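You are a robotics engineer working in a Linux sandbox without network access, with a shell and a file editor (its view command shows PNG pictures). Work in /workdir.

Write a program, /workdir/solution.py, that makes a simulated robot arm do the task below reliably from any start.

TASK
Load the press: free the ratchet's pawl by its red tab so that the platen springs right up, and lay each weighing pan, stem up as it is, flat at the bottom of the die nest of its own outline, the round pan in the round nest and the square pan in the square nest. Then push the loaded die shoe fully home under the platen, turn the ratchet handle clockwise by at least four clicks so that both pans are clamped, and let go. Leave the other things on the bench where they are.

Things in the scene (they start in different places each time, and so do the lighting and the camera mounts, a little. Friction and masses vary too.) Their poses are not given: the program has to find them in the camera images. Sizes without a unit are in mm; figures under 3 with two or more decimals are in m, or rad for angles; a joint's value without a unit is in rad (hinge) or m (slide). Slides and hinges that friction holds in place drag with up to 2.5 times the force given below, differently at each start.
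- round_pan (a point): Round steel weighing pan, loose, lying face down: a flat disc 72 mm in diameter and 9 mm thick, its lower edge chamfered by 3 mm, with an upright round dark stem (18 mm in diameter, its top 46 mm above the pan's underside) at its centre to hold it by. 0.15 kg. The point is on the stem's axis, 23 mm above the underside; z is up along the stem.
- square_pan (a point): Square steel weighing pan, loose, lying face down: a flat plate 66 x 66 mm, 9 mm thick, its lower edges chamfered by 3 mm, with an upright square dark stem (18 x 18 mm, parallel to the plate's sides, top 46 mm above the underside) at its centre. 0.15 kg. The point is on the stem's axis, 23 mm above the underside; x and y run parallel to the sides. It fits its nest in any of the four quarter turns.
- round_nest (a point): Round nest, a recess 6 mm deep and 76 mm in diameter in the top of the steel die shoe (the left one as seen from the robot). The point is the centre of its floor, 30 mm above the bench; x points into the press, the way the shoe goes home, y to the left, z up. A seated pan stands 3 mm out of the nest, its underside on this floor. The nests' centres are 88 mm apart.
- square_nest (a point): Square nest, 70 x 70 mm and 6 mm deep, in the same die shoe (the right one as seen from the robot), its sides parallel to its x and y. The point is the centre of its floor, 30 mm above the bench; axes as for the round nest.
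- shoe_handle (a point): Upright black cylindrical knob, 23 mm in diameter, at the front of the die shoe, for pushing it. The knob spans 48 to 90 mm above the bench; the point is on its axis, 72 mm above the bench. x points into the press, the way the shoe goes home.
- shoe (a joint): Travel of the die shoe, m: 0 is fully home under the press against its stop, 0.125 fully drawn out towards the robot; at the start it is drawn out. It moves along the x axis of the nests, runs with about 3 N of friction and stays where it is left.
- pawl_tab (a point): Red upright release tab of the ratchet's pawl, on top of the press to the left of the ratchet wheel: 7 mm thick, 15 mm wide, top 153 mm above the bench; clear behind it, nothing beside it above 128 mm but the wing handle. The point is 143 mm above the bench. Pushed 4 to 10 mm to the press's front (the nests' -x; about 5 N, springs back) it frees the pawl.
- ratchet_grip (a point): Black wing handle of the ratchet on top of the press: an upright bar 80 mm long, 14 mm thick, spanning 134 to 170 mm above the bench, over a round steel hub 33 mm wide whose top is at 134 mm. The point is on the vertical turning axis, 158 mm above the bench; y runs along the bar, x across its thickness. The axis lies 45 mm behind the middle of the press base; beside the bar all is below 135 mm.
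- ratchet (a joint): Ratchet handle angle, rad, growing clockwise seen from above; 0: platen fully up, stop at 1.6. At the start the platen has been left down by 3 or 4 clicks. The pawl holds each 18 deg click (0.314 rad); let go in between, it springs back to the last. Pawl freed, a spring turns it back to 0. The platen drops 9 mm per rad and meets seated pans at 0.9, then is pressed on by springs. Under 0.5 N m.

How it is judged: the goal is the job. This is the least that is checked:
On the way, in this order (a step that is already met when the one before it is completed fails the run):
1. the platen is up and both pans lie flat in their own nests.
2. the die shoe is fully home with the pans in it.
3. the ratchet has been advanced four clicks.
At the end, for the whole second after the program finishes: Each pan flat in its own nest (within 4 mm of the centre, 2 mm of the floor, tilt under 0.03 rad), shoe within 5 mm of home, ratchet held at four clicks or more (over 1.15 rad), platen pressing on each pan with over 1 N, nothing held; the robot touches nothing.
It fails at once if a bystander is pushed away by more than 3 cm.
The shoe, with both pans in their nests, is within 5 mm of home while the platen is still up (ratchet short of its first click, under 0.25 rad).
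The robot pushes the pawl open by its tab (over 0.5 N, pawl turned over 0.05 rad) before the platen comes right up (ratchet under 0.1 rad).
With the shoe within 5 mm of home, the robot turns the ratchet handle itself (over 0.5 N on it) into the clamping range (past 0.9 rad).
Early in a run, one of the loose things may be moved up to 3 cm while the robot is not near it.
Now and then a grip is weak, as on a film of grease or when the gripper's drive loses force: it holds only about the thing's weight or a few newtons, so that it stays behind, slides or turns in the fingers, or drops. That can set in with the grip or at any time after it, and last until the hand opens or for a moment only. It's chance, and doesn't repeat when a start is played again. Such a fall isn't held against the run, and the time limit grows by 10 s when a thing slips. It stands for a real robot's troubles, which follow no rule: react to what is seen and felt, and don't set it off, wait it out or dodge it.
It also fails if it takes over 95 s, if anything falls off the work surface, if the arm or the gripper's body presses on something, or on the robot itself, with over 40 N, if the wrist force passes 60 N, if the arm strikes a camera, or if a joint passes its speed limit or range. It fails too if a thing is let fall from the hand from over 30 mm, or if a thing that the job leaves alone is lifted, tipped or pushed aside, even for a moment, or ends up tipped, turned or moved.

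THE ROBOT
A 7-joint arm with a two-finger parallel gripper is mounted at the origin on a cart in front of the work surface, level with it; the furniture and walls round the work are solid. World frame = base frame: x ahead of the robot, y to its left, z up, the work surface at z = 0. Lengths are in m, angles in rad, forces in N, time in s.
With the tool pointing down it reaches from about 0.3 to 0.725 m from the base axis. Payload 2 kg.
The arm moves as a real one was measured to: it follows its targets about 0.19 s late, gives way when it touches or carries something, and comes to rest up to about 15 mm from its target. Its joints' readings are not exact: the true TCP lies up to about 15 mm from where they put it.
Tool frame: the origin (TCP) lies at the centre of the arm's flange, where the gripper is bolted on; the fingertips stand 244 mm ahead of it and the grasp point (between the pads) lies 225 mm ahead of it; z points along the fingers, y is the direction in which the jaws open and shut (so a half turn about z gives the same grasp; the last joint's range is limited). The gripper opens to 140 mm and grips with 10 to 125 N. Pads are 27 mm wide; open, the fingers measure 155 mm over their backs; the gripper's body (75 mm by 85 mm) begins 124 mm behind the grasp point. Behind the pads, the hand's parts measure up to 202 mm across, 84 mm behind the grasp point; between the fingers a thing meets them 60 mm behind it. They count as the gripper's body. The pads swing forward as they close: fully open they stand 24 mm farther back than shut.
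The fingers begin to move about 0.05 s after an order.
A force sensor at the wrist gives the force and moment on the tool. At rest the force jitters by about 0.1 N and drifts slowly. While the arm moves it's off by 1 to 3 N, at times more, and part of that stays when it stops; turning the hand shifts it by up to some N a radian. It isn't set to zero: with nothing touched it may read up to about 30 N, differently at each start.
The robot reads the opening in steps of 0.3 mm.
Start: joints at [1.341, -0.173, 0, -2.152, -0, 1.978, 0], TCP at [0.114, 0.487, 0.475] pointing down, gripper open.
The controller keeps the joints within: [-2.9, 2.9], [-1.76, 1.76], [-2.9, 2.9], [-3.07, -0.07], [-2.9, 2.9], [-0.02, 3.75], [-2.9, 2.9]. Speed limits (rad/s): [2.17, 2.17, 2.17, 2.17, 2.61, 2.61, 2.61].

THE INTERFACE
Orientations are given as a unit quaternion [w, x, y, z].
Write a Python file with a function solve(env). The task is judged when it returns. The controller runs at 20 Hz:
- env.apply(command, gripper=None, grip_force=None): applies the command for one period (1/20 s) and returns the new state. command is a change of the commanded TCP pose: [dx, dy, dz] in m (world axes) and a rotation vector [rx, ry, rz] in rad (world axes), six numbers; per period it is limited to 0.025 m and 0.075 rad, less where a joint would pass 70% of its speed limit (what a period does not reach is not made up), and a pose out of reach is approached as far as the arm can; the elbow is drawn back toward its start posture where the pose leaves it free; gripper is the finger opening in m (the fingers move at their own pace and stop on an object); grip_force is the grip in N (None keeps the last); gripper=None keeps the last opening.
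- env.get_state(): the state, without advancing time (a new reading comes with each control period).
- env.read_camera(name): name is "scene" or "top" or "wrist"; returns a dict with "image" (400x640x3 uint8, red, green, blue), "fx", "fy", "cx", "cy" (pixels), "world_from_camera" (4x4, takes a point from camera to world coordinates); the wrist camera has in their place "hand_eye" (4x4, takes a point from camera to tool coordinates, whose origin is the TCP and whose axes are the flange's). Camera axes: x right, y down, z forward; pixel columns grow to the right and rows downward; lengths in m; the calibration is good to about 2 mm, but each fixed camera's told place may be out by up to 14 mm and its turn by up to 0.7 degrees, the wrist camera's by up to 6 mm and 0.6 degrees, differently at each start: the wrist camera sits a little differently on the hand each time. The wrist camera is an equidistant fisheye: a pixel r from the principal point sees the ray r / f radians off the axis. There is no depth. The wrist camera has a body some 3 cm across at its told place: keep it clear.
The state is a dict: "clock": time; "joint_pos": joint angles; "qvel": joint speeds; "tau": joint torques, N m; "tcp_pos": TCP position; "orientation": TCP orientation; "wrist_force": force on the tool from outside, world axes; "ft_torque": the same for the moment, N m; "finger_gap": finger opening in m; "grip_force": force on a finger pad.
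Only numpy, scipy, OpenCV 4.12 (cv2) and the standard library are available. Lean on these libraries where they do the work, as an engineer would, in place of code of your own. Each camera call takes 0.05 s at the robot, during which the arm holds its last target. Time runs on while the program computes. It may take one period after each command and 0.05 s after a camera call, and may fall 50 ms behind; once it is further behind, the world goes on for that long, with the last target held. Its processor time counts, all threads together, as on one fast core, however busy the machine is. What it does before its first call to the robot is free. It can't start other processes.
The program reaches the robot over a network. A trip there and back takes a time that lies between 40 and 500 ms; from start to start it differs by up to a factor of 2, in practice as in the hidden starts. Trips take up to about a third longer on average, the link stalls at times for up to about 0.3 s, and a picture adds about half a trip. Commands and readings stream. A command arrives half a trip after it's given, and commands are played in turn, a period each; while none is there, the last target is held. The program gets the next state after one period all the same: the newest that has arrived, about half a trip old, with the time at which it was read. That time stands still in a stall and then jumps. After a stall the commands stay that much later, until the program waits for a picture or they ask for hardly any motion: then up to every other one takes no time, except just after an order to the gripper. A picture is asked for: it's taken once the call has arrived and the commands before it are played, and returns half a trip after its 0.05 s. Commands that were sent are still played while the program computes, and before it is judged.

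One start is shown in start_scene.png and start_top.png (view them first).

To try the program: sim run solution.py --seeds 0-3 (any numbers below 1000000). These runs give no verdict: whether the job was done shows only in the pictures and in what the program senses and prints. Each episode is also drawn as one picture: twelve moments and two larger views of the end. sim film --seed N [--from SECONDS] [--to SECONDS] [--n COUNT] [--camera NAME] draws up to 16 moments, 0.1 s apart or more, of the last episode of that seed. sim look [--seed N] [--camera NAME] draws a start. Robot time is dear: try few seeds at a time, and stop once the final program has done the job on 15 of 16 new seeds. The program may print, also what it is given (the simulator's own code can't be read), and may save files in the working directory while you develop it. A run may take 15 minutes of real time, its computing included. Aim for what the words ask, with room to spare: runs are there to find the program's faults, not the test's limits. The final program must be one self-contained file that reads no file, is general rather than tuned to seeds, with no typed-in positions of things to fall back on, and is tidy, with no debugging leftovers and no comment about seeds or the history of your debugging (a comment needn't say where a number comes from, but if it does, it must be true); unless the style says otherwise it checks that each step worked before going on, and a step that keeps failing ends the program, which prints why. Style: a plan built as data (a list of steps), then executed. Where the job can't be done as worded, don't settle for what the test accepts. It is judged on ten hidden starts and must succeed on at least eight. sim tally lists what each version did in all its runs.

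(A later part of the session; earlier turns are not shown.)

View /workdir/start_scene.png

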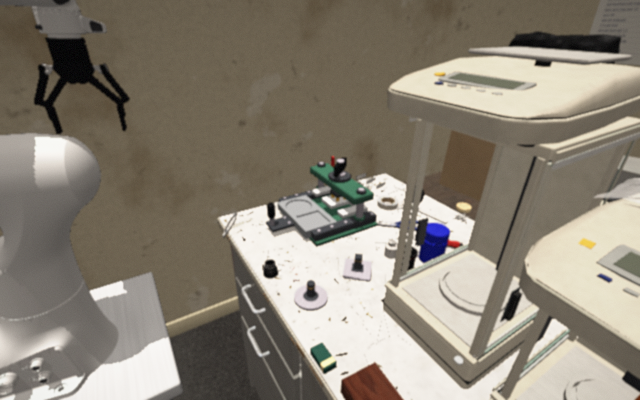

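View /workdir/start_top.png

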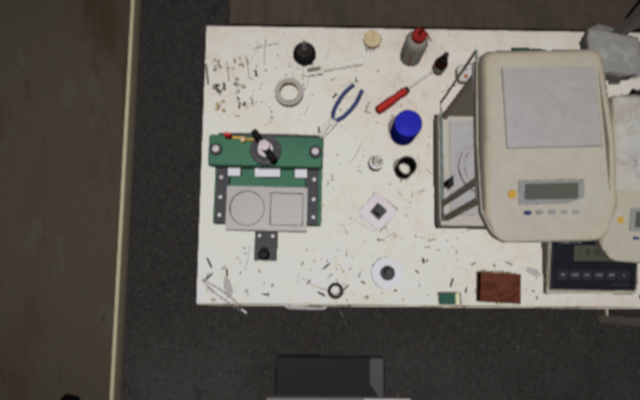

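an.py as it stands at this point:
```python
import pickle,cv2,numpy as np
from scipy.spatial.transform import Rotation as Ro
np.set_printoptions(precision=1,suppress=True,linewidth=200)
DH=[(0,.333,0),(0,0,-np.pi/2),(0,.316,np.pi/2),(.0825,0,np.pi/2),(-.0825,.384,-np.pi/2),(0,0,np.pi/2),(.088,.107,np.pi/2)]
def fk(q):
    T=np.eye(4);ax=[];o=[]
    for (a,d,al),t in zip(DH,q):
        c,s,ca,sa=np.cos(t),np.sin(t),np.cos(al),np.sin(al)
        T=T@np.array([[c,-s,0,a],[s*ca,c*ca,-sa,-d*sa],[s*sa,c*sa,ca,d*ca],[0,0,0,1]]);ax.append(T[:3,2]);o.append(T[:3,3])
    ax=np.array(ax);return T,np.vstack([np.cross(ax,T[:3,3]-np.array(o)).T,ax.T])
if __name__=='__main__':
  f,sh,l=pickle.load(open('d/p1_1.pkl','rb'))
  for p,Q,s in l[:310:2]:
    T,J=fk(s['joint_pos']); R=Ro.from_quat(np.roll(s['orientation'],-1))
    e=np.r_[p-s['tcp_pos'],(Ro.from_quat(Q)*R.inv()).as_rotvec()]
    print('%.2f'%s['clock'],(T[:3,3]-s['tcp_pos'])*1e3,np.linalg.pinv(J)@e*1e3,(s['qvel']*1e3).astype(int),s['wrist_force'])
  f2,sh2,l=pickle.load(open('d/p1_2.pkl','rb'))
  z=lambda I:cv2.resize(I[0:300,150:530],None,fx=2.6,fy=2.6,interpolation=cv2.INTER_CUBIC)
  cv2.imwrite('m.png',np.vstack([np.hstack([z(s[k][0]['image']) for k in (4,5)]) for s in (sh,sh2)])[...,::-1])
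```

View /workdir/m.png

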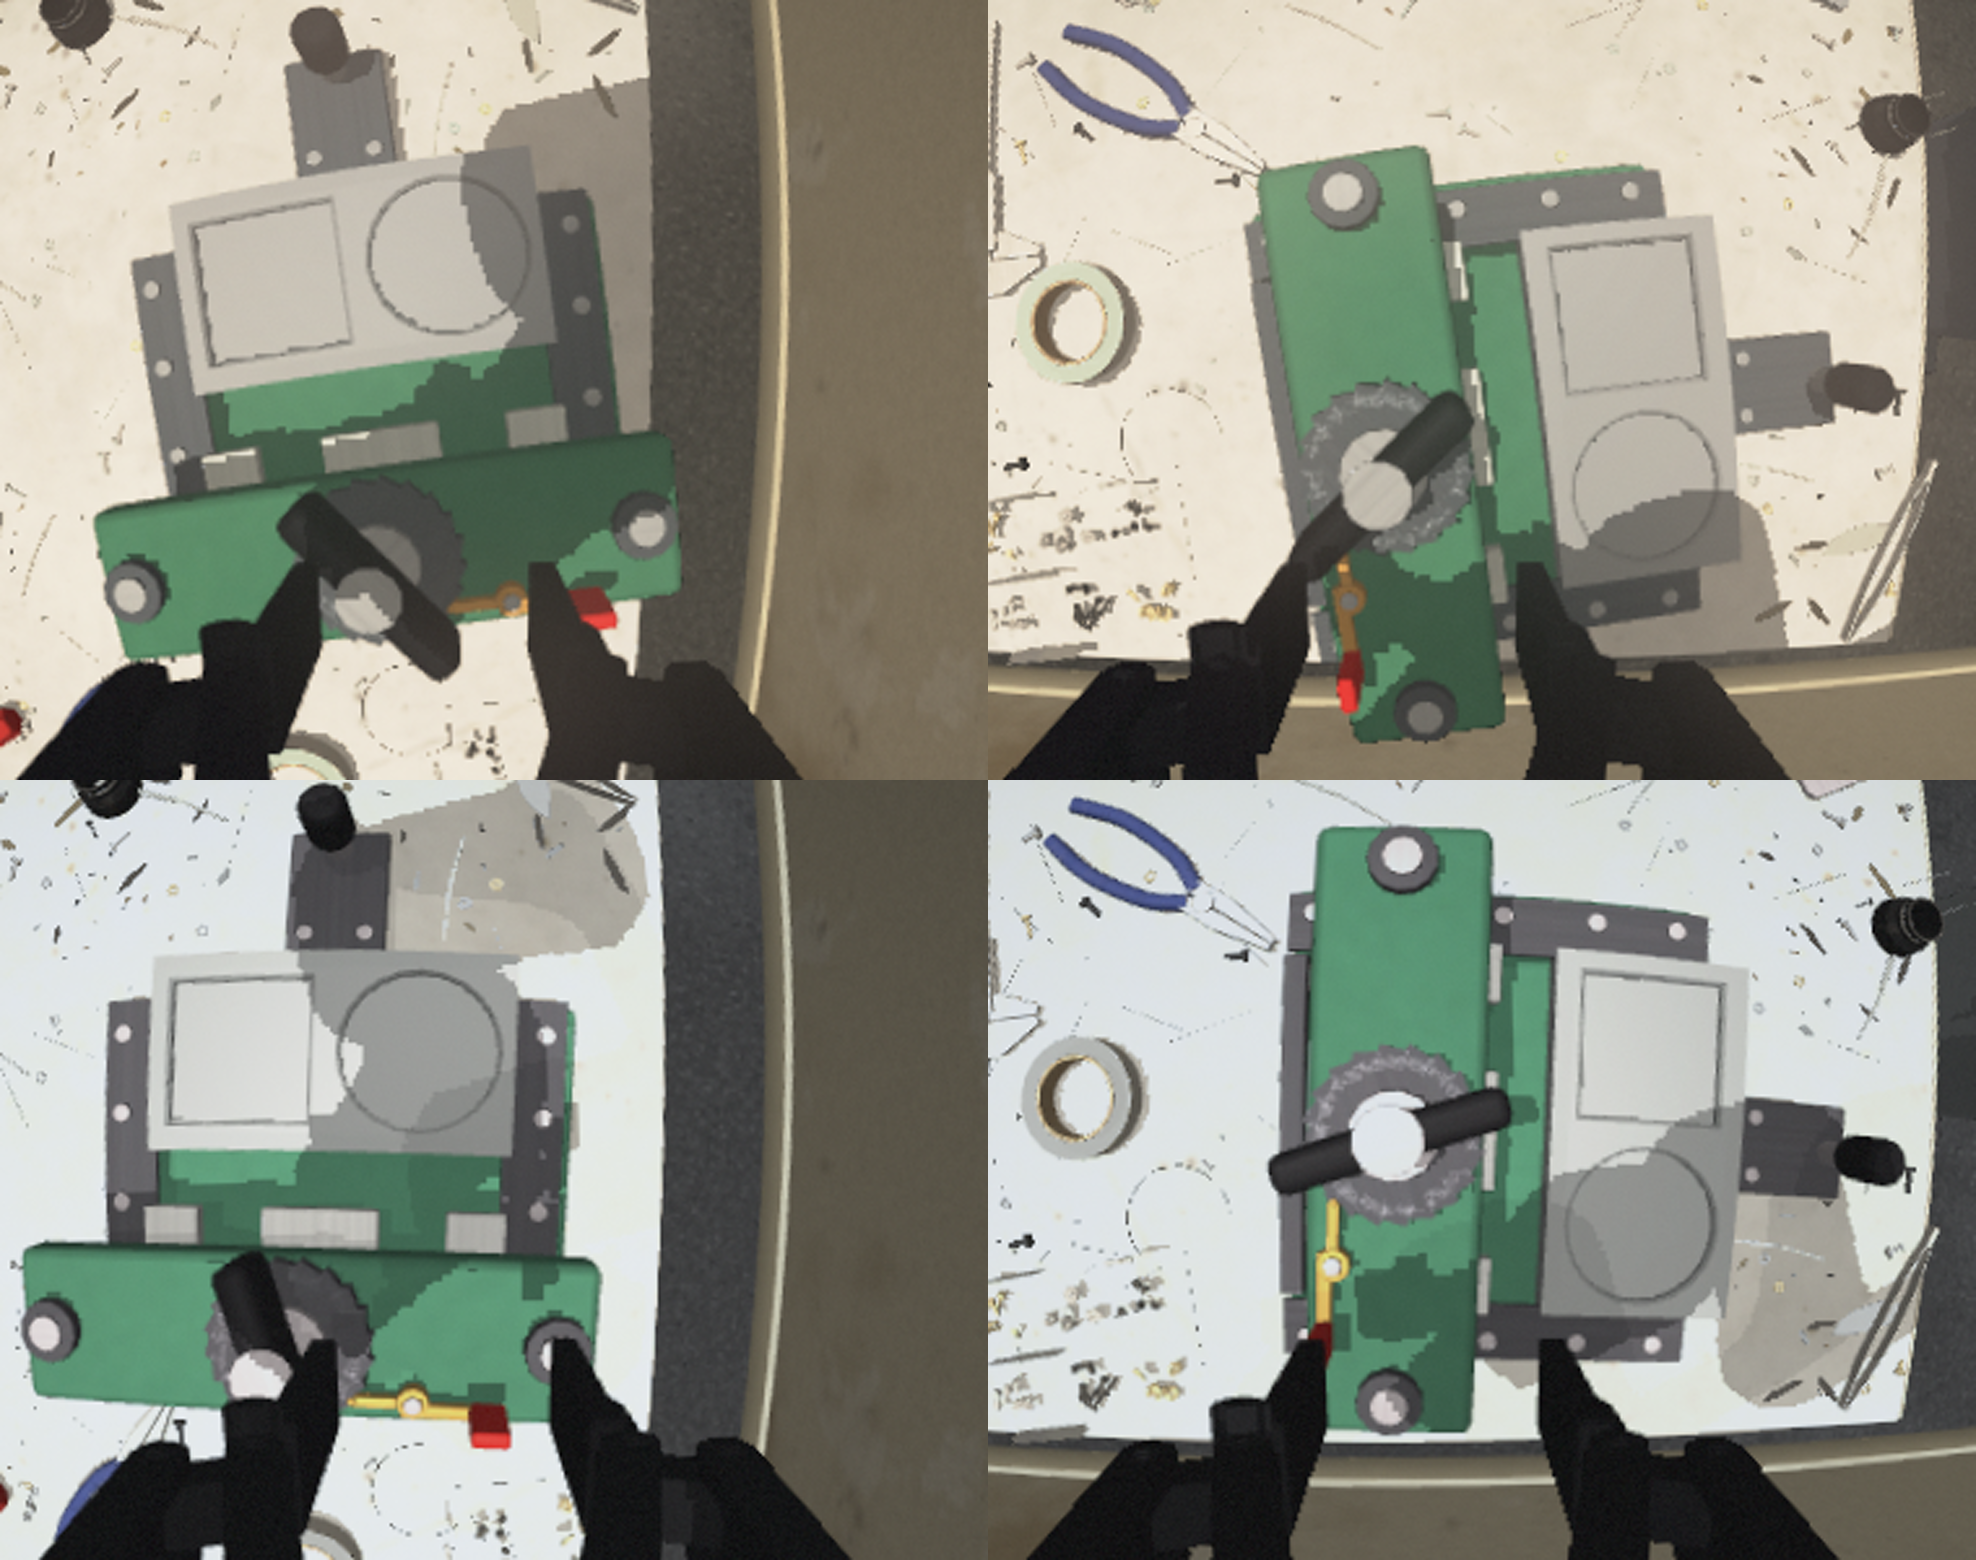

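```bash
cd /workdir; cat > an2.py <<'E'
from an import *
from scipy.optimize import least_squares
np.set_printoptions(precision=2)
f,sh,l=pickle.load(open('d/p1_1.pkl','rb'))
Kq=np.array([40,30,50,25,35,25,10.]);
# commanded joints: replay with an elbow pull
q0=np.array([1.341,-.173,0,-2.152,0,1.978,0])
for Kx in ([750]*3+[15]*3,[400]*3+[15]*3):
  for i,(p,Q,s) in enumerate(l):
    if i+1<len(l) and l[i+1][2]['clock']-s['clock']<.1: continue
    T,J=fk(s['joint_pos']); R=Ro.from_quat(np.roll(s['orientation'],-1))
    e=np.r_[p-s['tcp_pos'],(Ro.from_quat(Q)*R.inv()).as_rotvec()]
    print('%.2f'%s['clock'],Kq*(np.linalg.pinv(J)@e)+J.T@(Kx*e),np.sign(s['joint_pos']-l[i-14][2]['joint_pos']),s['tau'])
E
python3 an2.py
```

```text
3.42 [ 0.34  0.22  0.27  1.21  0.89 -0.15  0.4 ] [-1.  1.  1.  1.  1. -1.  1.] [ -0.42 -23.95   2.02  24.4    1.58   2.23   0.25]
4.76 [ 0.1  -0.59  0.15  1.25  0.96  0.46 -0.26] [-1.  1.  1.  1.  1.  1. -1.] [ -0.4  -31.9    0.75  24.24   1.59   2.77  -0.3 ]
6.09 [ 0.17 -2.24  0.37  0.73  0.93  0.73 -0.22] [-1.  1.  1. -1.  1.  1.  1.] [ -0.36 -34.73   0.56  22.49   1.42   3.11  -0.27]
7.41 [ 0.18  0.38  0.19 -0.76  0.32 -0.97 -0.12] [-1. -1.  1.  1. -1. -1. -1.] [ -0.38 -30.88   0.82  23.05   0.97   1.66  -0.2 ]
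8.95 [-0.39 -0.2   0.32  1.22  0.85 -0.79 -0.23] [-1.  1.  1.  1.  1. -1. -1.] [ -0.39 -44.45   0.42  24.55   1.34   1.58  -0.25]
12.28 [ 0.26  0.24  0.03  0.94 -0.55 -0.83 -0.27] [ 1. -1. -1.  1. -1. -1. -1.] [  0.91 -44.04   1.16  24.46   0.42   1.55  -0.32]
15.61 [-0.17 -1.93  0.1  -1.24 -0.26  0.45  0.43] [-1. -1.  1. -1. -1.  1.  1.] [ -0.68 -26.49   0.85  22.07   0.45   3.07   0.32]
16.96 [-0.3  -1.78 -0.35  0.86  0.05  0.72 -0.27] [-1.  1.  1. -1.  1.  1. -1.] [ -0.68 -27.92   0.65  21.66   0.61   3.12  -0.32]
19.29 [-0.27 -1.75 -0.34  0.82  0.13  0.69 -0.29] [-1.  1.  1.  1.  1. -1. -1.] [ -0.64 -27.85   0.66  21.59   0.68   3.    -0.36]
3.42 [ 0.07  0.31 -0.    0.79  0.86 -0.31  0.4 ] [-1.  1.  1.  1.  1. -1.  1.] [ -0.42 -23.95   2.02  24.4    1.58   2.23   0.25]
4.76 [ 0.07 -0.33  0.11  0.8   0.96  0.32 -0.26] [-1.  1.  1.  1.  1.  1. -1.] [ -0.4  -31.9    0.75  24.24   1.59   2.77  -0.3 ]
6.09 [ 0.07 -1.52  0.29  0.37  0.93  0.69 -0.22] [-1.  1.  1. -1.  1.  1.  1.] [ -0.36 -34.73   0.56  22.49   1.42   3.11  -0.27]
7.41 [ 0.12  0.31  0.12 -0.52  0.32 -0.87 -0.12] [-1. -1.  1.  1. -1. -1. -1.] [ -0.38 -30.88   0.82  23.05   0.97   1.66  -0.2 ]
8.95 [-0.31  0.16  0.39  0.84  0.86 -0.9  -0.23] [-1.  1.  1.  1.  1. -1. -1.] [ -0.39 -44.45   0.42  24.55   1.34   1.58  -0.25]
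12.28 [ 0.27  0.42  0.04  0.68 -0.54 -0.93 -0.27] [ 1. -1. -1.  1. -1. -1. -1.] [  0.91 -44.04   1.16  24.46   0.42   1.55  -0.32]
15.61 [-0.22 -1.53  0.04 -0.86 -0.27  0.67  0.43] [-1. -1.  1. -1. -1.  1.  1.] [ -0.68 -26.49   0.85  22.07   0.45   3.07   0.32]
16.96 [-0.11 -1.23 -0.17  0.49  0.06  0.66 -0.27] [-1.  1.  1. -1.  1.  1. -1.] [ -0.68 -27.92   0.65  21.66   0.61   3.12  -0.32]
19.29 [-0.09 -1.2  -0.16  0.46  0.13  0.64 -0.29] [-1.  1.  1.  1.  1. -1. -1.] [ -0.64 -27.85   0.66  21.59   0.68   3.    -0.36]
```

```bash
cd /workdir; cat > tri.py <<'E'
from an import *
f,sh,l=pickle.load(open('d/p1_2.pkl','rb'))
f1,sh1,l=pickle.load(open('d/p1_1.pkl','rb'))
np.set_printoptions(precision=4)
print({k:v for k,v in sh[0][0].items() if k!='image'})
np.set_printoptions(precision=1)
def ray(k,u,v):
    c,s=sh[k];T=np.eye(4);T[:3,:3]=Ro.from_quat(np.roll(s['orientation'],-1)).as_matrix();T[:3,3]=s['tcp_pos'];T=T@c['hand_eye']
    a=np.array([u-c['cx'],v-c['cy']])/c['fx'];r=np.linalg.norm(a)
    return T[:3,3],T[:3,:3]@np.r_[a/r*np.sin(r),np.cos(r)]
P=dict(sqFR=((172,977),(1724,985)),sqBR=((168,1124),(1580,969)),sqFL=((313,975),(1722,1126)),sqBL=((309,1125),(1578,1118)),round=((420,1051),(1640,1223)),
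shFR=((154,957),(1748,968)),shBR=((148,1149),(1557,949)),shFL=((519,957),(1724,1317)),shBL=((512,1157),(1542,1314)),
postR=((43,1333),(1402,856)),cap=((259,1378),(1387,1142)),pivot=((413,1406),(1331,1266)),knob=((322,803),(1882,1162)),
barFR=((24,1250),(1492,830)),barBR=((36,1394),(1319,828)),barFL=((600,1265),(1470,1430)),
s1=((122,1033),(1677,931)),s2=((121,1112),(1597,922)),s3=((121,1201),(1504,915)),s4=((547,1035),(1652,1344)),s5=((543,1118),(1576,1343)),s6=((538,1212),(1487,1341)),
t1=((304,932),(1756,1117)),t2=((364,932),(1751,1174)),tFR=((294,834),(1843,1108)),tFL=((391,834),(1834,1196)),railR=((109,1001),(1708,917)),railL=((569,1003),(1680,1360)))
O={}
for n,(a,b) in P.items():
    A=np.zeros((3,3));B=np.zeros(3)
    for k,(u,v) in ((4,a),(5,(b[0]-988,b[1]))):
        o,d=ray(k,(u+.5)/2.6-.5+150,(v-780+.5)/2.6-.5);M=np.eye(3)-np.outer(d,d);A+=M;B+=M@o
    O[n]=np.linalg.solve(A,B)*1e3
sq=np.mean([O[k] for k in O if k[:2]=='sq'],0);c=(sq+O['round'])/2;c[2]=0;d=O['s4']-O['s1'];R=Ro.from_euler('z',np.arctan2(-d[0],d[1]));print(c,R.as_rotvec()*57.3)
for n in O:print(n,R.inv().apply(O[n]-c))
z=lambda I:cv2.resize(cv2.LUT(I[195:275,195:445],((np.arange(256)/255)**.5*255).astype('u1')),None,fx=4,fy=4,interpolation=cv2.INTER_NEAREST)
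z2=lambda I:cv2.resize(I[80:240,150:400],None,fx=4,fy=4,interpolation=cv2.INTER_NEAREST)
cv2.imwrite('m.png',np.hstack([np.vstack([z(s[k][0]['image']) for k in (0,1,6,8)]+[z2(s[8][0]['image'])]) for s in (sh1,sh)])[...,::-1])
E
python3 tri.py
```

View /workdir/m.png

```text
{'fx': 309.70691628693146, 'fy': 309.70691628693146, 'cx': 322.07855700310205, 'cy': 198.52392204626054, 'hand_eye': array([[-0.0003,  0.9757,  0.2192, -0.0723],
       [-1.    , -0.0001, -0.0009, -0.0026],
       [-0.0008, -0.2192,  0.9757,  0.0189],
       [ 0.    ,  0.    ,  0.    ,  1.    ]])}
[559.1 140.8   0. ] [ 0.   0.  -2.2]
sqFR [-36.9 -78.9  45.6]
sqBR [ 36.1 -79.3  47.1]
sqFL [-35.3  -7.6  51.7]
sqBL [36.3 -7.1 53.5]
round [-0.  43.2 39.5]
shFR [-47.4 -87.7  50.1]
shBR [ 48.1 -87.1  54.4]
shFL [-46.4  88.2  48.1]
shBL [48.6 88.  52.5]
postR [ 115.1 -101.2  145.6]
cap [114.6   0.7 184.2]
pivot [138.3  49.  141.3]
knob [-107.2    0.5   88.3]
barFR [  83.6 -116.9  130.6]
barBR [ 148.3 -118.2  129.6]
barFL [ 84.3 119.4 124.1]
s1 [  -9.3 -101.    55.4]
s2 [  29.5 -101.7   54.5]
s3 [  73.3 -101.6   56.8]
s4 [ -9.3 102.7  48.9]
s5 [ 30.2 102.3  50.9]
s6 [ 74.4 101.9  52.7]
t1 [-58.1 -14.2  40.6]
t2 [-58.1  14.8  39.1]
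tFR [-113.2  -23.9   31.2]
tFL [-114.1   24.3   25.9]
railR [ -26.6 -111.4   49.8]
railL [-26.2 112.7  44.5]
```

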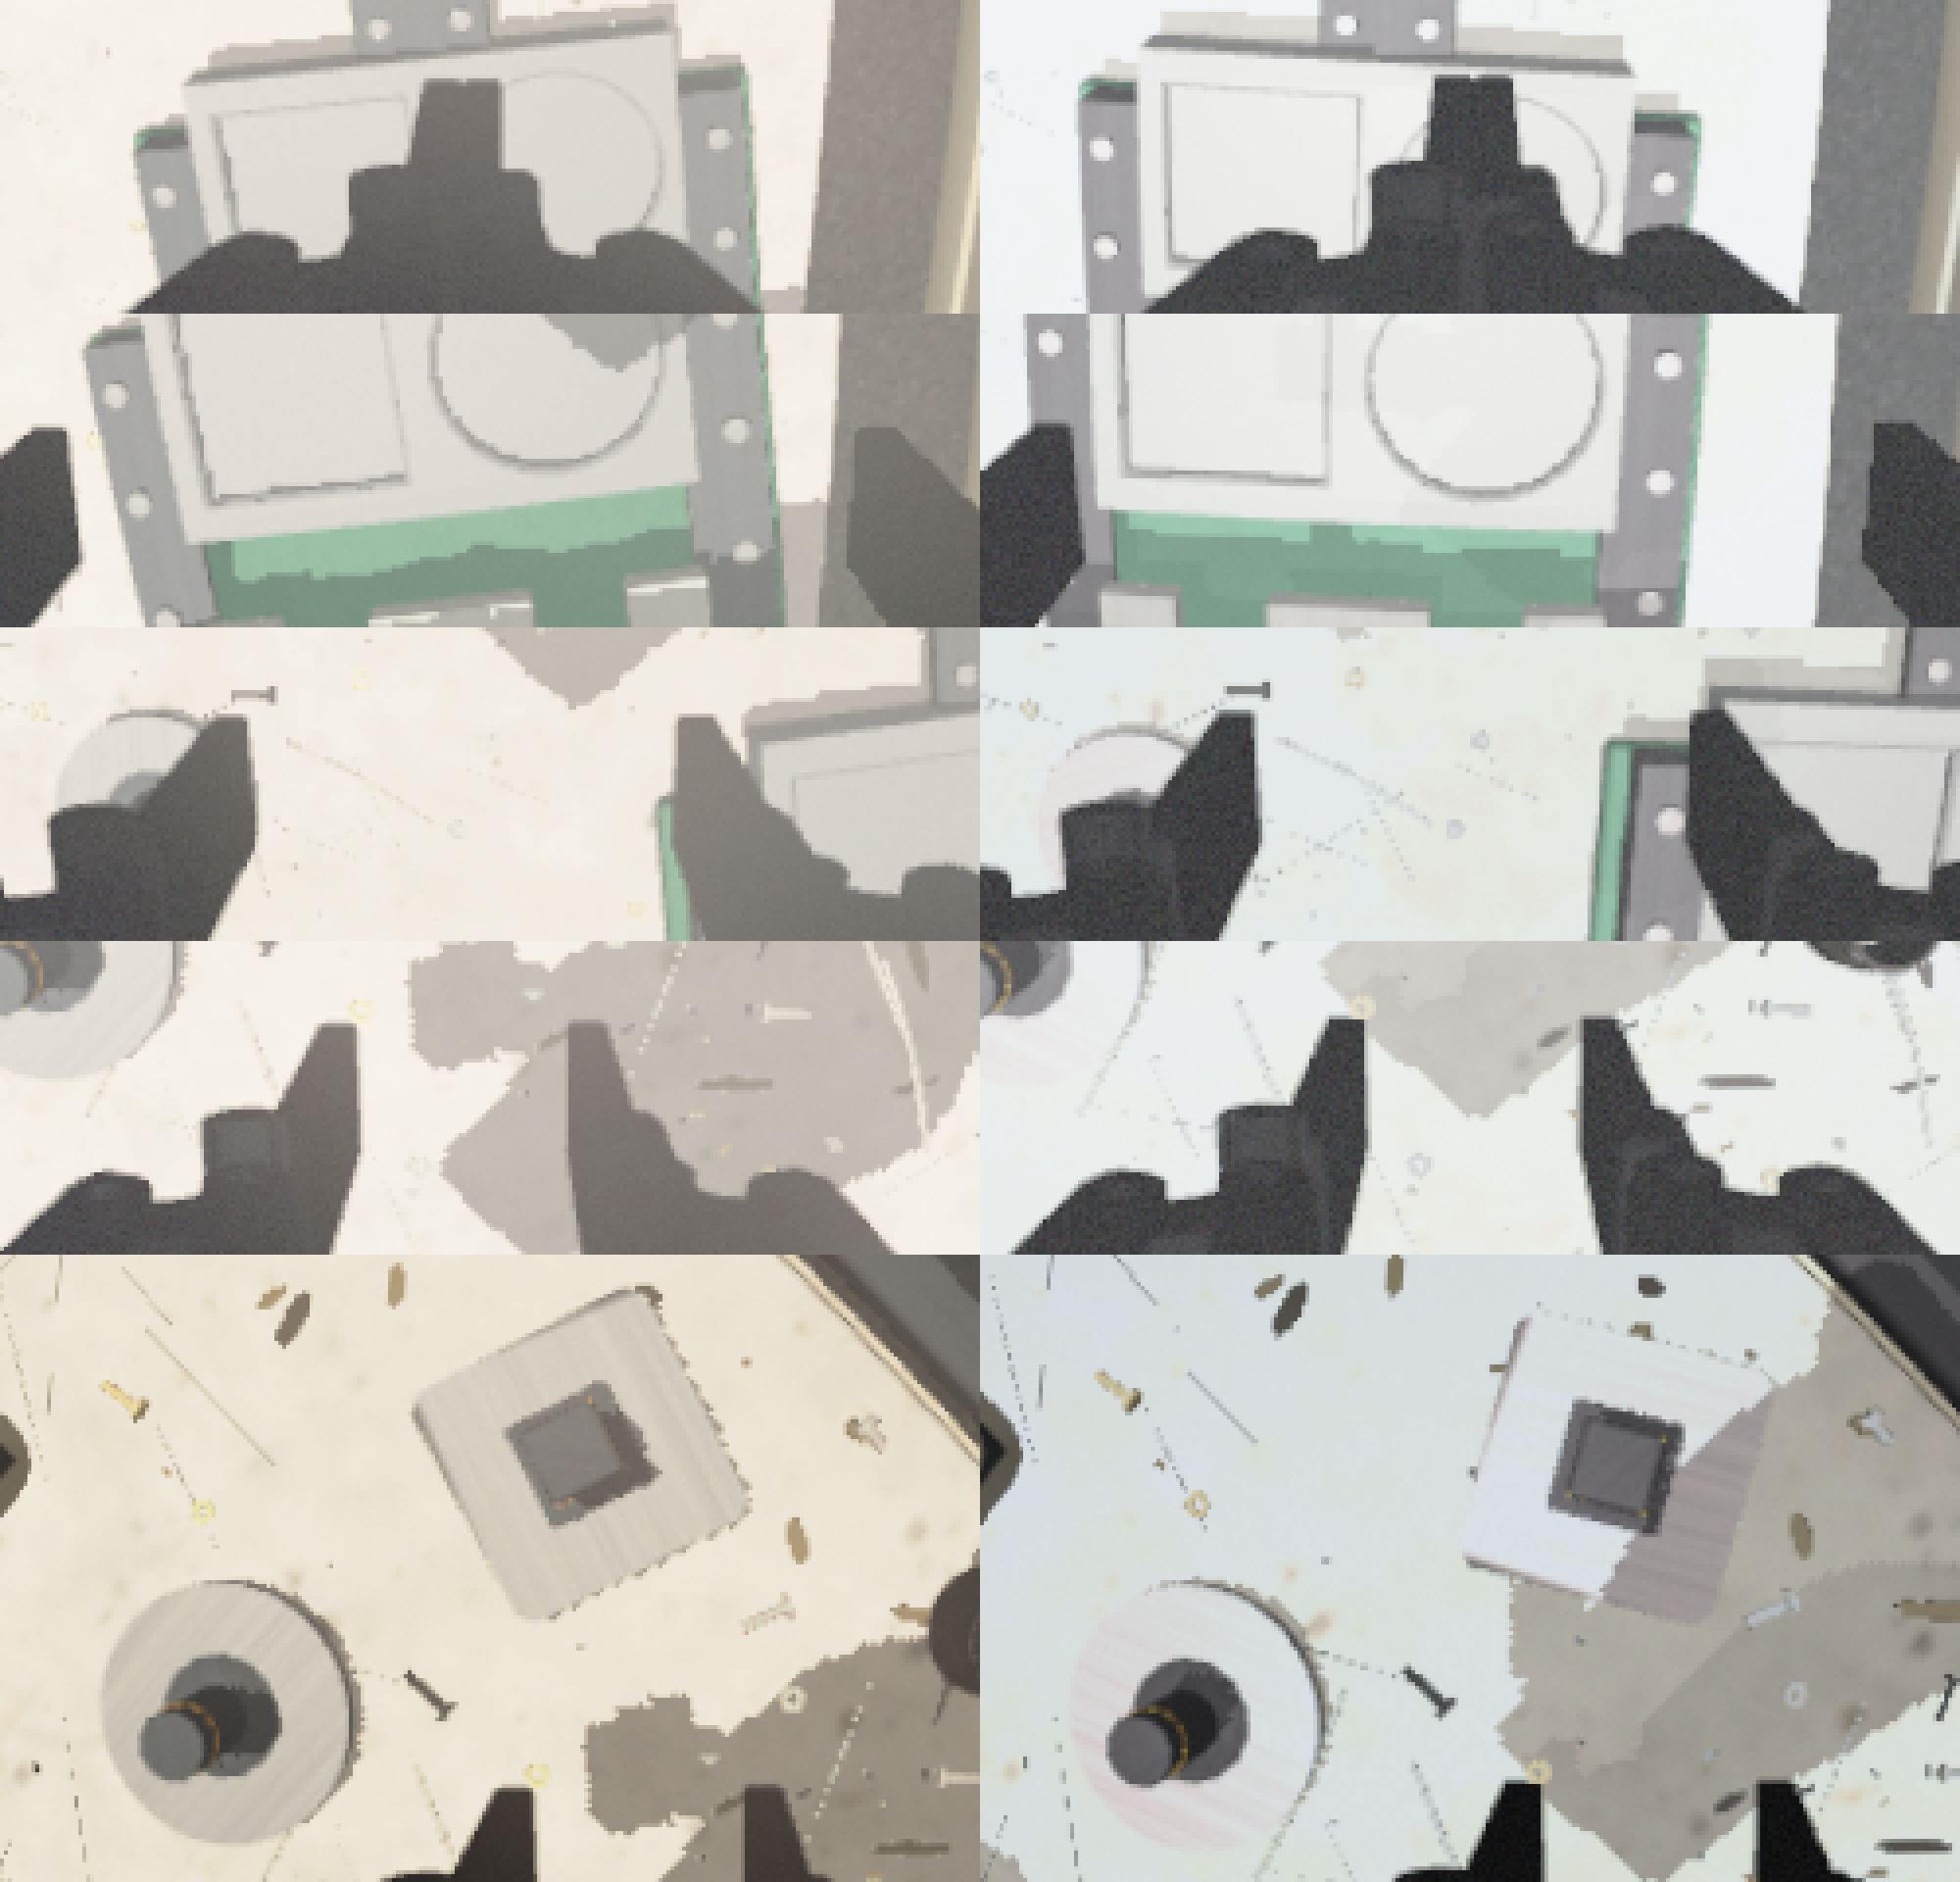

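```bash
cd /workdir; cat > vis.py <<'E'
from dataclasses import dataclass, replace
from itertools import product

import cv2
import numpy as np
from scipy.ndimage import map_coordinates, maximum_filter
from scipy.optimize import least_squares
from scipy.spatial.transform import Rotation

cv2.setNumThreads(1)
MM = 1e-3


class StepFailed(Exception):
    """A step did not have the effect it should."""


# ---------------------------------------------------------------- geometry

def frame(position=(0, 0, 0), rotvec=(0, 0, 0)):
    """4x4 pose from a position and a rotation vector."""
    pose = np.eye(4)
    pose[:3, :3] = cv2.Rodrigues(np.array(rotvec, float))[0]
    pose[:3, 3] = position
    return pose


def at(x=0.0, y=0.0, z=0.0, yaw=0.0):
    """Pose from an offset in mm and a turn about z."""
    return frame(np.array([x, y, z]) * MM, (0, 0, yaw))


def transform(pose, points):
    return points @ pose[:3, :3].T + pose[:3, 3]


def relative(base, pose):
    return np.linalg.inv(base) @ pose


def twist(start, end):
    """Shift and rotation vector, in world axes, from one pose to another."""
    turn = Rotation.from_matrix(end[:3, :3] @ start[:3, :3].T)
    return np.r_[end[:3, 3] - start[:3, 3], turn.as_rotvec()]


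def twisted(pose, change):
    """The pose after a shift and a rotation about its own origin, in world axes."""
    result = frame(pose[:3, 3] + change[:3], change[3:])
    result[:3, :3] = result[:3, :3] @ pose[:3, :3]
    return result


def yaw_of(pose):
    return np.arctan2(pose[1, 0], pose[0, 0])


def wrap(angle, period):
    return (angle + period / 2) % period - period / 2


# ---------------------------------------------------------------- models of the things (mm)

FIXED, SLIDING, TURNING = range(3)
BRIGHT, DARK, GREEN, RED, ANY, LINE = range(6)


@dataclass
class Shape:
    """A convex part. `cue` is how it stands out from its surroundings; None if it only hides others."""
    corners: np.ndarray
    cue: int | None = None
    joint: int = FIXED


def box(xs, ys, zs):
    return np.array(list(product(xs, ys, zs))) * MM


def cylinder(x, y, radius, zs):
    angles = np.linspace(0, 2 * np.pi, 32, endpoint=False)
    return np.array([(x + radius * np.cos(a), y + radius * np.sin(a), z) for a in angles for z in zs]) * MM


@dataclass
class Thing:
    """A model (layers of shapes, uppermost first) with its estimated pose and joints."""
    layers: list
    pose: np.ndarray
    travel: float = 0.0
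    angle: float = 0.0

    def changed(self, step):
        """A copy moved by six numbers in its own frame, then by travel and angle."""
        return Thing(self.layers, self.pose @ frame(step[:3], step[3:6]),
                     self.travel + step[6], self.angle + step[7])

    def to_world(self, points, joints):
        joints = np.broadcast_to(joints, len(points))
        points = points.copy()
        points[joints == SLIDING, 0] -= self.travel
        points[joints == TURNING] = transform(at(yaw=-self.angle), points[joints == TURNING])
        return transform(self.pose, points)


def tip_reach(gap):
    """Distance (mm) from flange to fingertips, which swing on links about 100 mm long."""
    return 144.1 + np.sqrt(100 ** 2 - (gap / MM / 2 - 4.9) ** 2)


def hand_shapes(gap):
    """Generous hulls of the gripper in the tool frame, to mask it in the wrist picture."""
    inner, tip = gap / MM / 2, tip_reach(gap)
    shapes = [Shape(box((-38, 38), (-50, 50), (60, 100)))]
    for side in (-1, 1):
        def section(half_width, near, far, z):
            return box((-half_width, half_width), (side * near, side * far), (z,))
        sections = [section(14, inner - 1, inner + 9, tip), section(15, inner - 1, inner + 15, tip - 50),
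                    section(21, inner - 1, inner + 29, tip - 58), section(21, inner - 1, inner + 40, tip - 85),
                    section(21, inner / 3 - 1, inner / 2 + 68, 85)]
        shapes += [Shape(np.vstack(pair)) for pair in zip(sections, sections[1:])]
    return shapes


# ---------------------------------------------------------------- vision

@dataclass
class Edges:
    """Points on a model's visible outlines, with their pixels and outward normals."""
    points: np.ndarray
    joints: np.ndarray
    cues: np.ndarray
    pixels: np.ndarray
    normals: np.ndarray


class View:
    """A wrist picture with its camera pose, to which models are fitted by their outlines."""

    def __init__(self, shot, camera):
        self.camera = camera
        self.from_world = np.linalg.inv(camera)
        self.focal = np.array([shot["fx"], shot["fy"]])
        self.centre = np.array([shot["cx"], shot["cy"]])
        self.image = shot["image"]
        self.hidden = np.zeros(self.image.shape[:2], np.uint8)
        self._gradients = {}

    def project(self, points):
        local = transform(self.from_world, points)
        radius = np.hypot(local[:, 0], local[:, 1]) + 1e-12
        return self.centre + self.focal * local[:, :2] * (np.arctan2(radius, local[:, 2]) / radius)[:, None]

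    def silhouette(self, thing, shape, spacing):
        """Evenly spaced model points round a shape's outline, and their pixels."""
        rays = transform(self.from_world, thing.to_world(shape.corners, shape.joint))
        ahead = rays.mean(0) / np.linalg.norm(rays.mean(0))
        flat = (rays / (rays @ ahead)[:, None])[:, :2] * self.focal
        hull = cv2.convexHull(flat.astype(np.float32), returnPoints=False).ravel()
        hull = np.r_[hull, hull[0]]
        length = np.r_[0, np.cumsum(np.linalg.norm(np.diff(flat[hull], axis=0), axis=1))]
        stations = np.linspace(0, length[-1], int(np.clip(length[-1] / spacing, 8, 400)), endpoint=False)
        points = np.column_stack([np.interp(stations, length, axis) for axis in shape.corners[hull].T])
        return points, self.project(thing.to_world(points, shape.joint))

    def hide(self, thing):
        """Disregard the pixels that a thing covers."""
        for shape in sum(thing.layers, []):
            cv2.fillPoly(self.hidden, [np.int32(self.silhouette(thing, shape, 3)[1].round())], 1)

    def edges(self, thing, spacing=3):
        covered = self.hidden.copy()
        limit = np.array(covered.shape[::-1]) - 1
        rows = []
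        for layer in thing.layers:
            outlines = [(shape, *self.silhouette(thing, shape, spacing)) for shape in layer]
            for _, _, pixels in outlines:
                cv2.fillPoly(covered, [np.int32(pixels.round())], 1)
            for shape, points, pixels in outlines:
                if shape.cue is None:
                    continue
                along = np.roll(pixels, -1, 0) - np.roll(pixels, 1, 0)
                normals = along[:, ::-1] * (1, -1) / (np.linalg.norm(along, axis=1, keepdims=True) + 1e-9)
                u, v = np.clip(pixels + 2.5 * normals, 0, limit).round().astype(int).T
                seen = (covered[v, u] == 0) & np.all((pixels > 3) & (pixels < limit - 3), axis=1)
                rows.append((points[seen], np.full(seen.sum(), shape.joint), np.full(seen.sum(), shape.cue),
                             pixels[seen], normals[seen]))
        return Edges(*map(np.concatenate, zip(*rows)))

    def gradients(self, blur):
        """Gradients in u and v of brightness, greenness and redness; about 1 at a faint edge."""
        if blur not in self._gradients:
            red, green, blue = cv2.split(cv2.GaussianBlur(np.float32(self.image), (0, 0), blur))
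            grey = (red + green + blue) / 3 + 20
            planes = cv2.merge([grey, (green - (red + blue) / 2) / grey, (red - green) / grey])
            gain = np.full_like(planes, 2.5 * (blur + 0.5))
            gain[..., 0] /= cv2.blur(grey, (15, 15))
            self._gradients[blur] = [cv2.Sobel(planes, -1, *order) * gain for order in ((1, 0), (0, 1))]
        return self._gradients[blur]

    def response(self, edges, offsets, blur):
        """How strongly each edge point shows its cue at each of some pixel offsets."""
        where = np.float32(edges.pixels[:, None] + offsets)
        du, dv = (cv2.remap(g, where, None, cv2.INTER_LINEAR) for g in self.gradients(blur))
        normals = np.float32(edges.normals)
        inward = -(du * normals[:, :1, None] + dv * normals[:, 1:, None])
        mix = np.float32([(1, 0, 0), (-1, 0, 0), (0, 1, 0), (0, 0, 0.5), (0, 0, 0), (0,0,0)])
        result = (inward @ mix[edges.cues][..., None])[..., 0]
        either = edges.cues == ANY
        result[either] = np.linalg.norm(inward[either] * (1, 2, 2), axis=2)
        return result

    def score(self, thing, joint=None):
        """Mean edge support, at most 1, of a thing's outlines, or of those on one of its joints."""
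        edges = self.edges(thing)
        chosen = np.full(len(edges.joints), True) if joint is None else edges.joints == joint
        if chosen.sum() < 15:
            return 0.0
        offsets = edges.normals[:, None] * np.array([-0.7, 0, 0.7])[:, None]
        return float(np.tanh(self.response(edges, offsets, 0.7).max(1))[chosen].mean())

    def search(self, guesses, reach, stride=1.5):
        """The best of some guesses, each slid in its own plane by up to `reach` mm."""
        steps = np.arange(-(reach // stride), reach // stride + 1) * stride * MM
        shifts = np.array(list(product(steps, steps)))
        best, best_score = guesses[0], -np.inf
        for guess in guesses:
            edges = self.edges(guess, spacing=5)
            if not len(edges.points):
                continue
            world = guess.to_world(edges.points, edges.joints)
            slopes = np.stack([self.project(world + MM * guess.pose[:3, k]) - edges.pixels for k in (0, 1)], 1)
            support = np.tanh(self.response(edges, shifts @ slopes / MM, 1.5) / 2)
            scores = support.sum(0) / (len(support) + 10)
            if scores.max() > best_score:
                best, best_score = guess.changed(np.r_[shifts[scores.argmax()], np.zeros(6)]), scores.max()
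        return best

    def fit(self, thing, spread, windows=(4, 2.5, 1.5)):
        """Refine a thing on the nearest edges. `spread` is how far each of its eight numbers may be out."""
        spread = np.array(spread, float)
        free = np.flatnonzero(spread)
        basis = np.diag(spread)[:, free]
        solution = np.zeros(len(free))
        for window in windows:
            edges = self.edges(thing.changed(basis @ solution))
            if len(edges.points) < 15:
                break
            found, weights = self.match(edges, window)

            def residuals(x):
                pixels = self.project(thing.changed(basis @ x).to_world(edges.points, edges.joints))
                miss = np.sum((pixels - found) * edges.normals, axis=1) * 3 / window
                return np.r_[weights * np.sign(miss) * np.sqrt(np.log1p(miss ** 2)), x]

            solution = least_squares(residuals, solution, ftol=1e-3, max_nfev=8).x
        return thing.changed(basis @ solution)

    def match(self, edges, window):
        """For each edge point, the nearby peak of its cue along the normal, and a weight for it."""
        steps = np.arange(-window - 1, window + 1.1, 0.25)
        profile = self.response(edges, edges.normals[:, None] * steps[:, None], 0.7)
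        profile = cv2.GaussianBlur(profile, (7, 1), 1.5)
        peaks = (profile == maximum_filter(profile, (1, 3))) & (np.abs(steps) <= window)
        merit = np.tanh(np.maximum(profile, 0) / 2) * peaks
        pick = (merit * np.exp(-0.5 * (steps / window) ** 2)).argmax(1)
        return edges.pixels + edges.normals * steps[pick, None], merit[np.arange(len(pick)), pick]
E
cat > ba.py <<'E'
from vis import *
import pickle,time
np.set_printoptions(precision=2,suppress=True,linewidth=200)
D=dict(wing=40,wt=7,cap=11,capz=171,tabx=24,taby=75,post=102,postz=128,postr=6,barx=32,bary=120,bz0=98,bz1=116,knob=108,
 s1=-125,s2=-85,s3=-41,sy=103,sz=40,sr=3,tx=59,ty=15,tz=28,shx=48,shy=89,railx=-141,raily=113,railz=38,tgx=115,tgy=24,tgz=26)
def model(D):
    d=type('o',(),D)
    return [[Shape(box((-d.wt,d.wt),(-d.wing,d.wing),(136,168)),DARK,TURNING),Shape(cylinder(0,0,12,(171,))),Shape(box((d.tabx-3.5,d.tabx+3.5),(d.taby-7.5,d.taby+7.5),(127,153)),RED),
      *[Shape(cylinder(0,s*d.post,d.postr,(d.postz,)),BRIGHT) for s in(-1,1)],Shape(cylinder(-d.knob,0,11.5,(50,88)),DARK,SLIDING)],
      [Shape(box((-d.barx,d.barx),(-d.bary,d.bary),(d.bz0,d.bz1)),GREEN)],
      [Shape(box((-45,45),(-100,100),(40,65)))],
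      [*[Shape(cylinder(x,s*d.sy,d.sr,(d.sz,)),BRIGHT) for s in(-1,1) for x in (d.s1,d.s2,d.s3)],*[Shape(cylinder(-d.tx,s*d.ty,d.sr,(d.tz,)),BRIGHT,SLIDING) for s in(-1,1)],Shape(box((-d.shx,d.shx),(-d.shy,d.shy),(36,)),BRIGHT,SLIDING)],
      [Shape(box((-d.tgx,-40),(-d.tgy,d.tgy),(d.tgz,)),DARK,SLIDING)]]
def tool(s): return frame(s['tcp_pos'],Rotation.from_quat(np.roll(s['orientation'],-1)).as_rotvec())
def mk(c,s,hide=True):
    v=View(c,tool(s)@c['hand_eye'])
    if hide:v.hide(Thing([hand_shapes(s['finger_gap'])],tool(s)))
    return v
def draw(v,things,k=2):
    I=v.image.copy();I[v.hidden>0,2]+=60
    I=cv2.resize(I,None,fx=k,fy=k,interpolation=cv2.INTER_CUBIC)
    for t in things:
        for p in v.edges(t).pixels: cv2.circle(I,tuple(int(a) for a in ((p+.5)*k-.5).round()),1,(255,0,255),-1)
    return I[...,::-1]
NEST=[[Shape(cylinder(0,44,38,(36,)),ANY,SLIDING),Shape(box((-35,35),(-79,-9),(36,)),ANY,SLIDING)]]
if __name__=='__main__':
  out=[];fits=[]
  for fn,yaw in(('d/p1_1.pkl',.15),('d/p1_2.pkl',0)):
    f,sh,l=pickle.load(open(fn,'rb'))
    t=None
    for k in (4,5,1,2,3,6,7):
        t0=time.process_time();v=mk(*sh[k])
        if t is None:
            t=v.search([Thing(model(D),at(660,160,z,yaw+a),.118,1.1) for a in np.arange(-.12,.13,.04) for z in (-10,0,10)],45,3)
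            t=v.search([replace(t,angle=a) for a in (.94,1.26)],3)
        else: t=v.search([t],12)
        t=v.fit(t,[.01,.01,.01,.02,.02,.03,.01,.1],(6,4,2.5,1.5))
        print(k,t.pose[:3,3]*1e3,Rotation.from_matrix(t.pose[:3,:3]).as_rotvec()*57.3,t.travel,t.angle,v.score(t),time.process_time()-t0)
        fits.append((v,t,fn))
        if k in(4,5,2): out.append(draw(v,[t,replace(t,layers=NEST)])[:,200:1100])
  cv2.imwrite('m.png',np.hstack([np.vstack(out[:3]),np.vstack(out[3:])]))
  pickle.dump(fits,open('d/fits','wb'))
E
python3 ba.py
```

View /workdir/m.png

```text
4 [675.39 170.47   6.33] [-0.4   1.29  7.51] 0.117297121417447 0.9396439982460144 0.7308281660079956 0.7899477960000001
5 [678.61 176.95   7.51] [-0.96  0.15  7.51] 0.11810845449343932 0.9234148590452306 0.6978164911270142 0.17596206699999994
1 [673.77 169.97   7.6 ] [-1.64  0.91  7.1 ] 0.1157900345775417 0.9234148590452306 0.889548659324646 0.167649822
2 [670.43 172.92  -2.29] [-2.41  3.95  7.35] 0.1190505770682977 0.9234148590452306 0.837105929851532 0.15459055199999971
3 [671.55 169.34   0.8 ] [-2.74  3.68  7.07] 0.11751512893341577 0.9234148590452306 0.8666954040527344 0.16100503500000007
6 [661.68 155.26  10.62] [0.37 4.42 8.3 ] 0.11613038669892303 0.9234148590452306 0.8672014474868774 0.16556876799999998
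7 [663.53 164.62   5.18] [1.45 1.89 8.92] 0.11594034550551319 0.9234148590452306 0.8249728679656982 0.1663902639999999
4 [675.38 135.56  10.62] [-1.12  0.78 -2.57] 0.1153942792079818 1.2551883605260787 0.7739675641059875 0.7575149130000001
5 [675.56 135.12  13.31] [-0.53 -0.44 -2.48] 0.11670908996975249 1.2415419274218389 0.776040256023407 0.14869365099999987
1 [674.44 136.9   19.55] [-0.91 -2.41 -2.37] 0.11433074473960593 1.2415419274218389 0.906326949596405 0.16136102699999988
2 [668.6  139.02   4.39] [-1.73  3.09 -2.51] 0.11484150376494086 1.2415419274218389 0.8977459669113159 0.14894005399999966
3 [671.   135.67   6.81] [-2.01  3.19 -2.79] 0.11537326486131322 1.2415419274218389 0.9404053092002869 0.1595000510000002
6 [671.14 136.06  -3.65] [ 1.34  2.26 -1.75] 0.11628512827160628 1.2415419274218389 0.739051342010498 0.14153512000000035
7 [669.75 140.19  -1.45] [ 2.12  1.83 -1.07] 0.11679058948034603 1.2415419274218389 0.6594476103782654 0.1473494930000001
```

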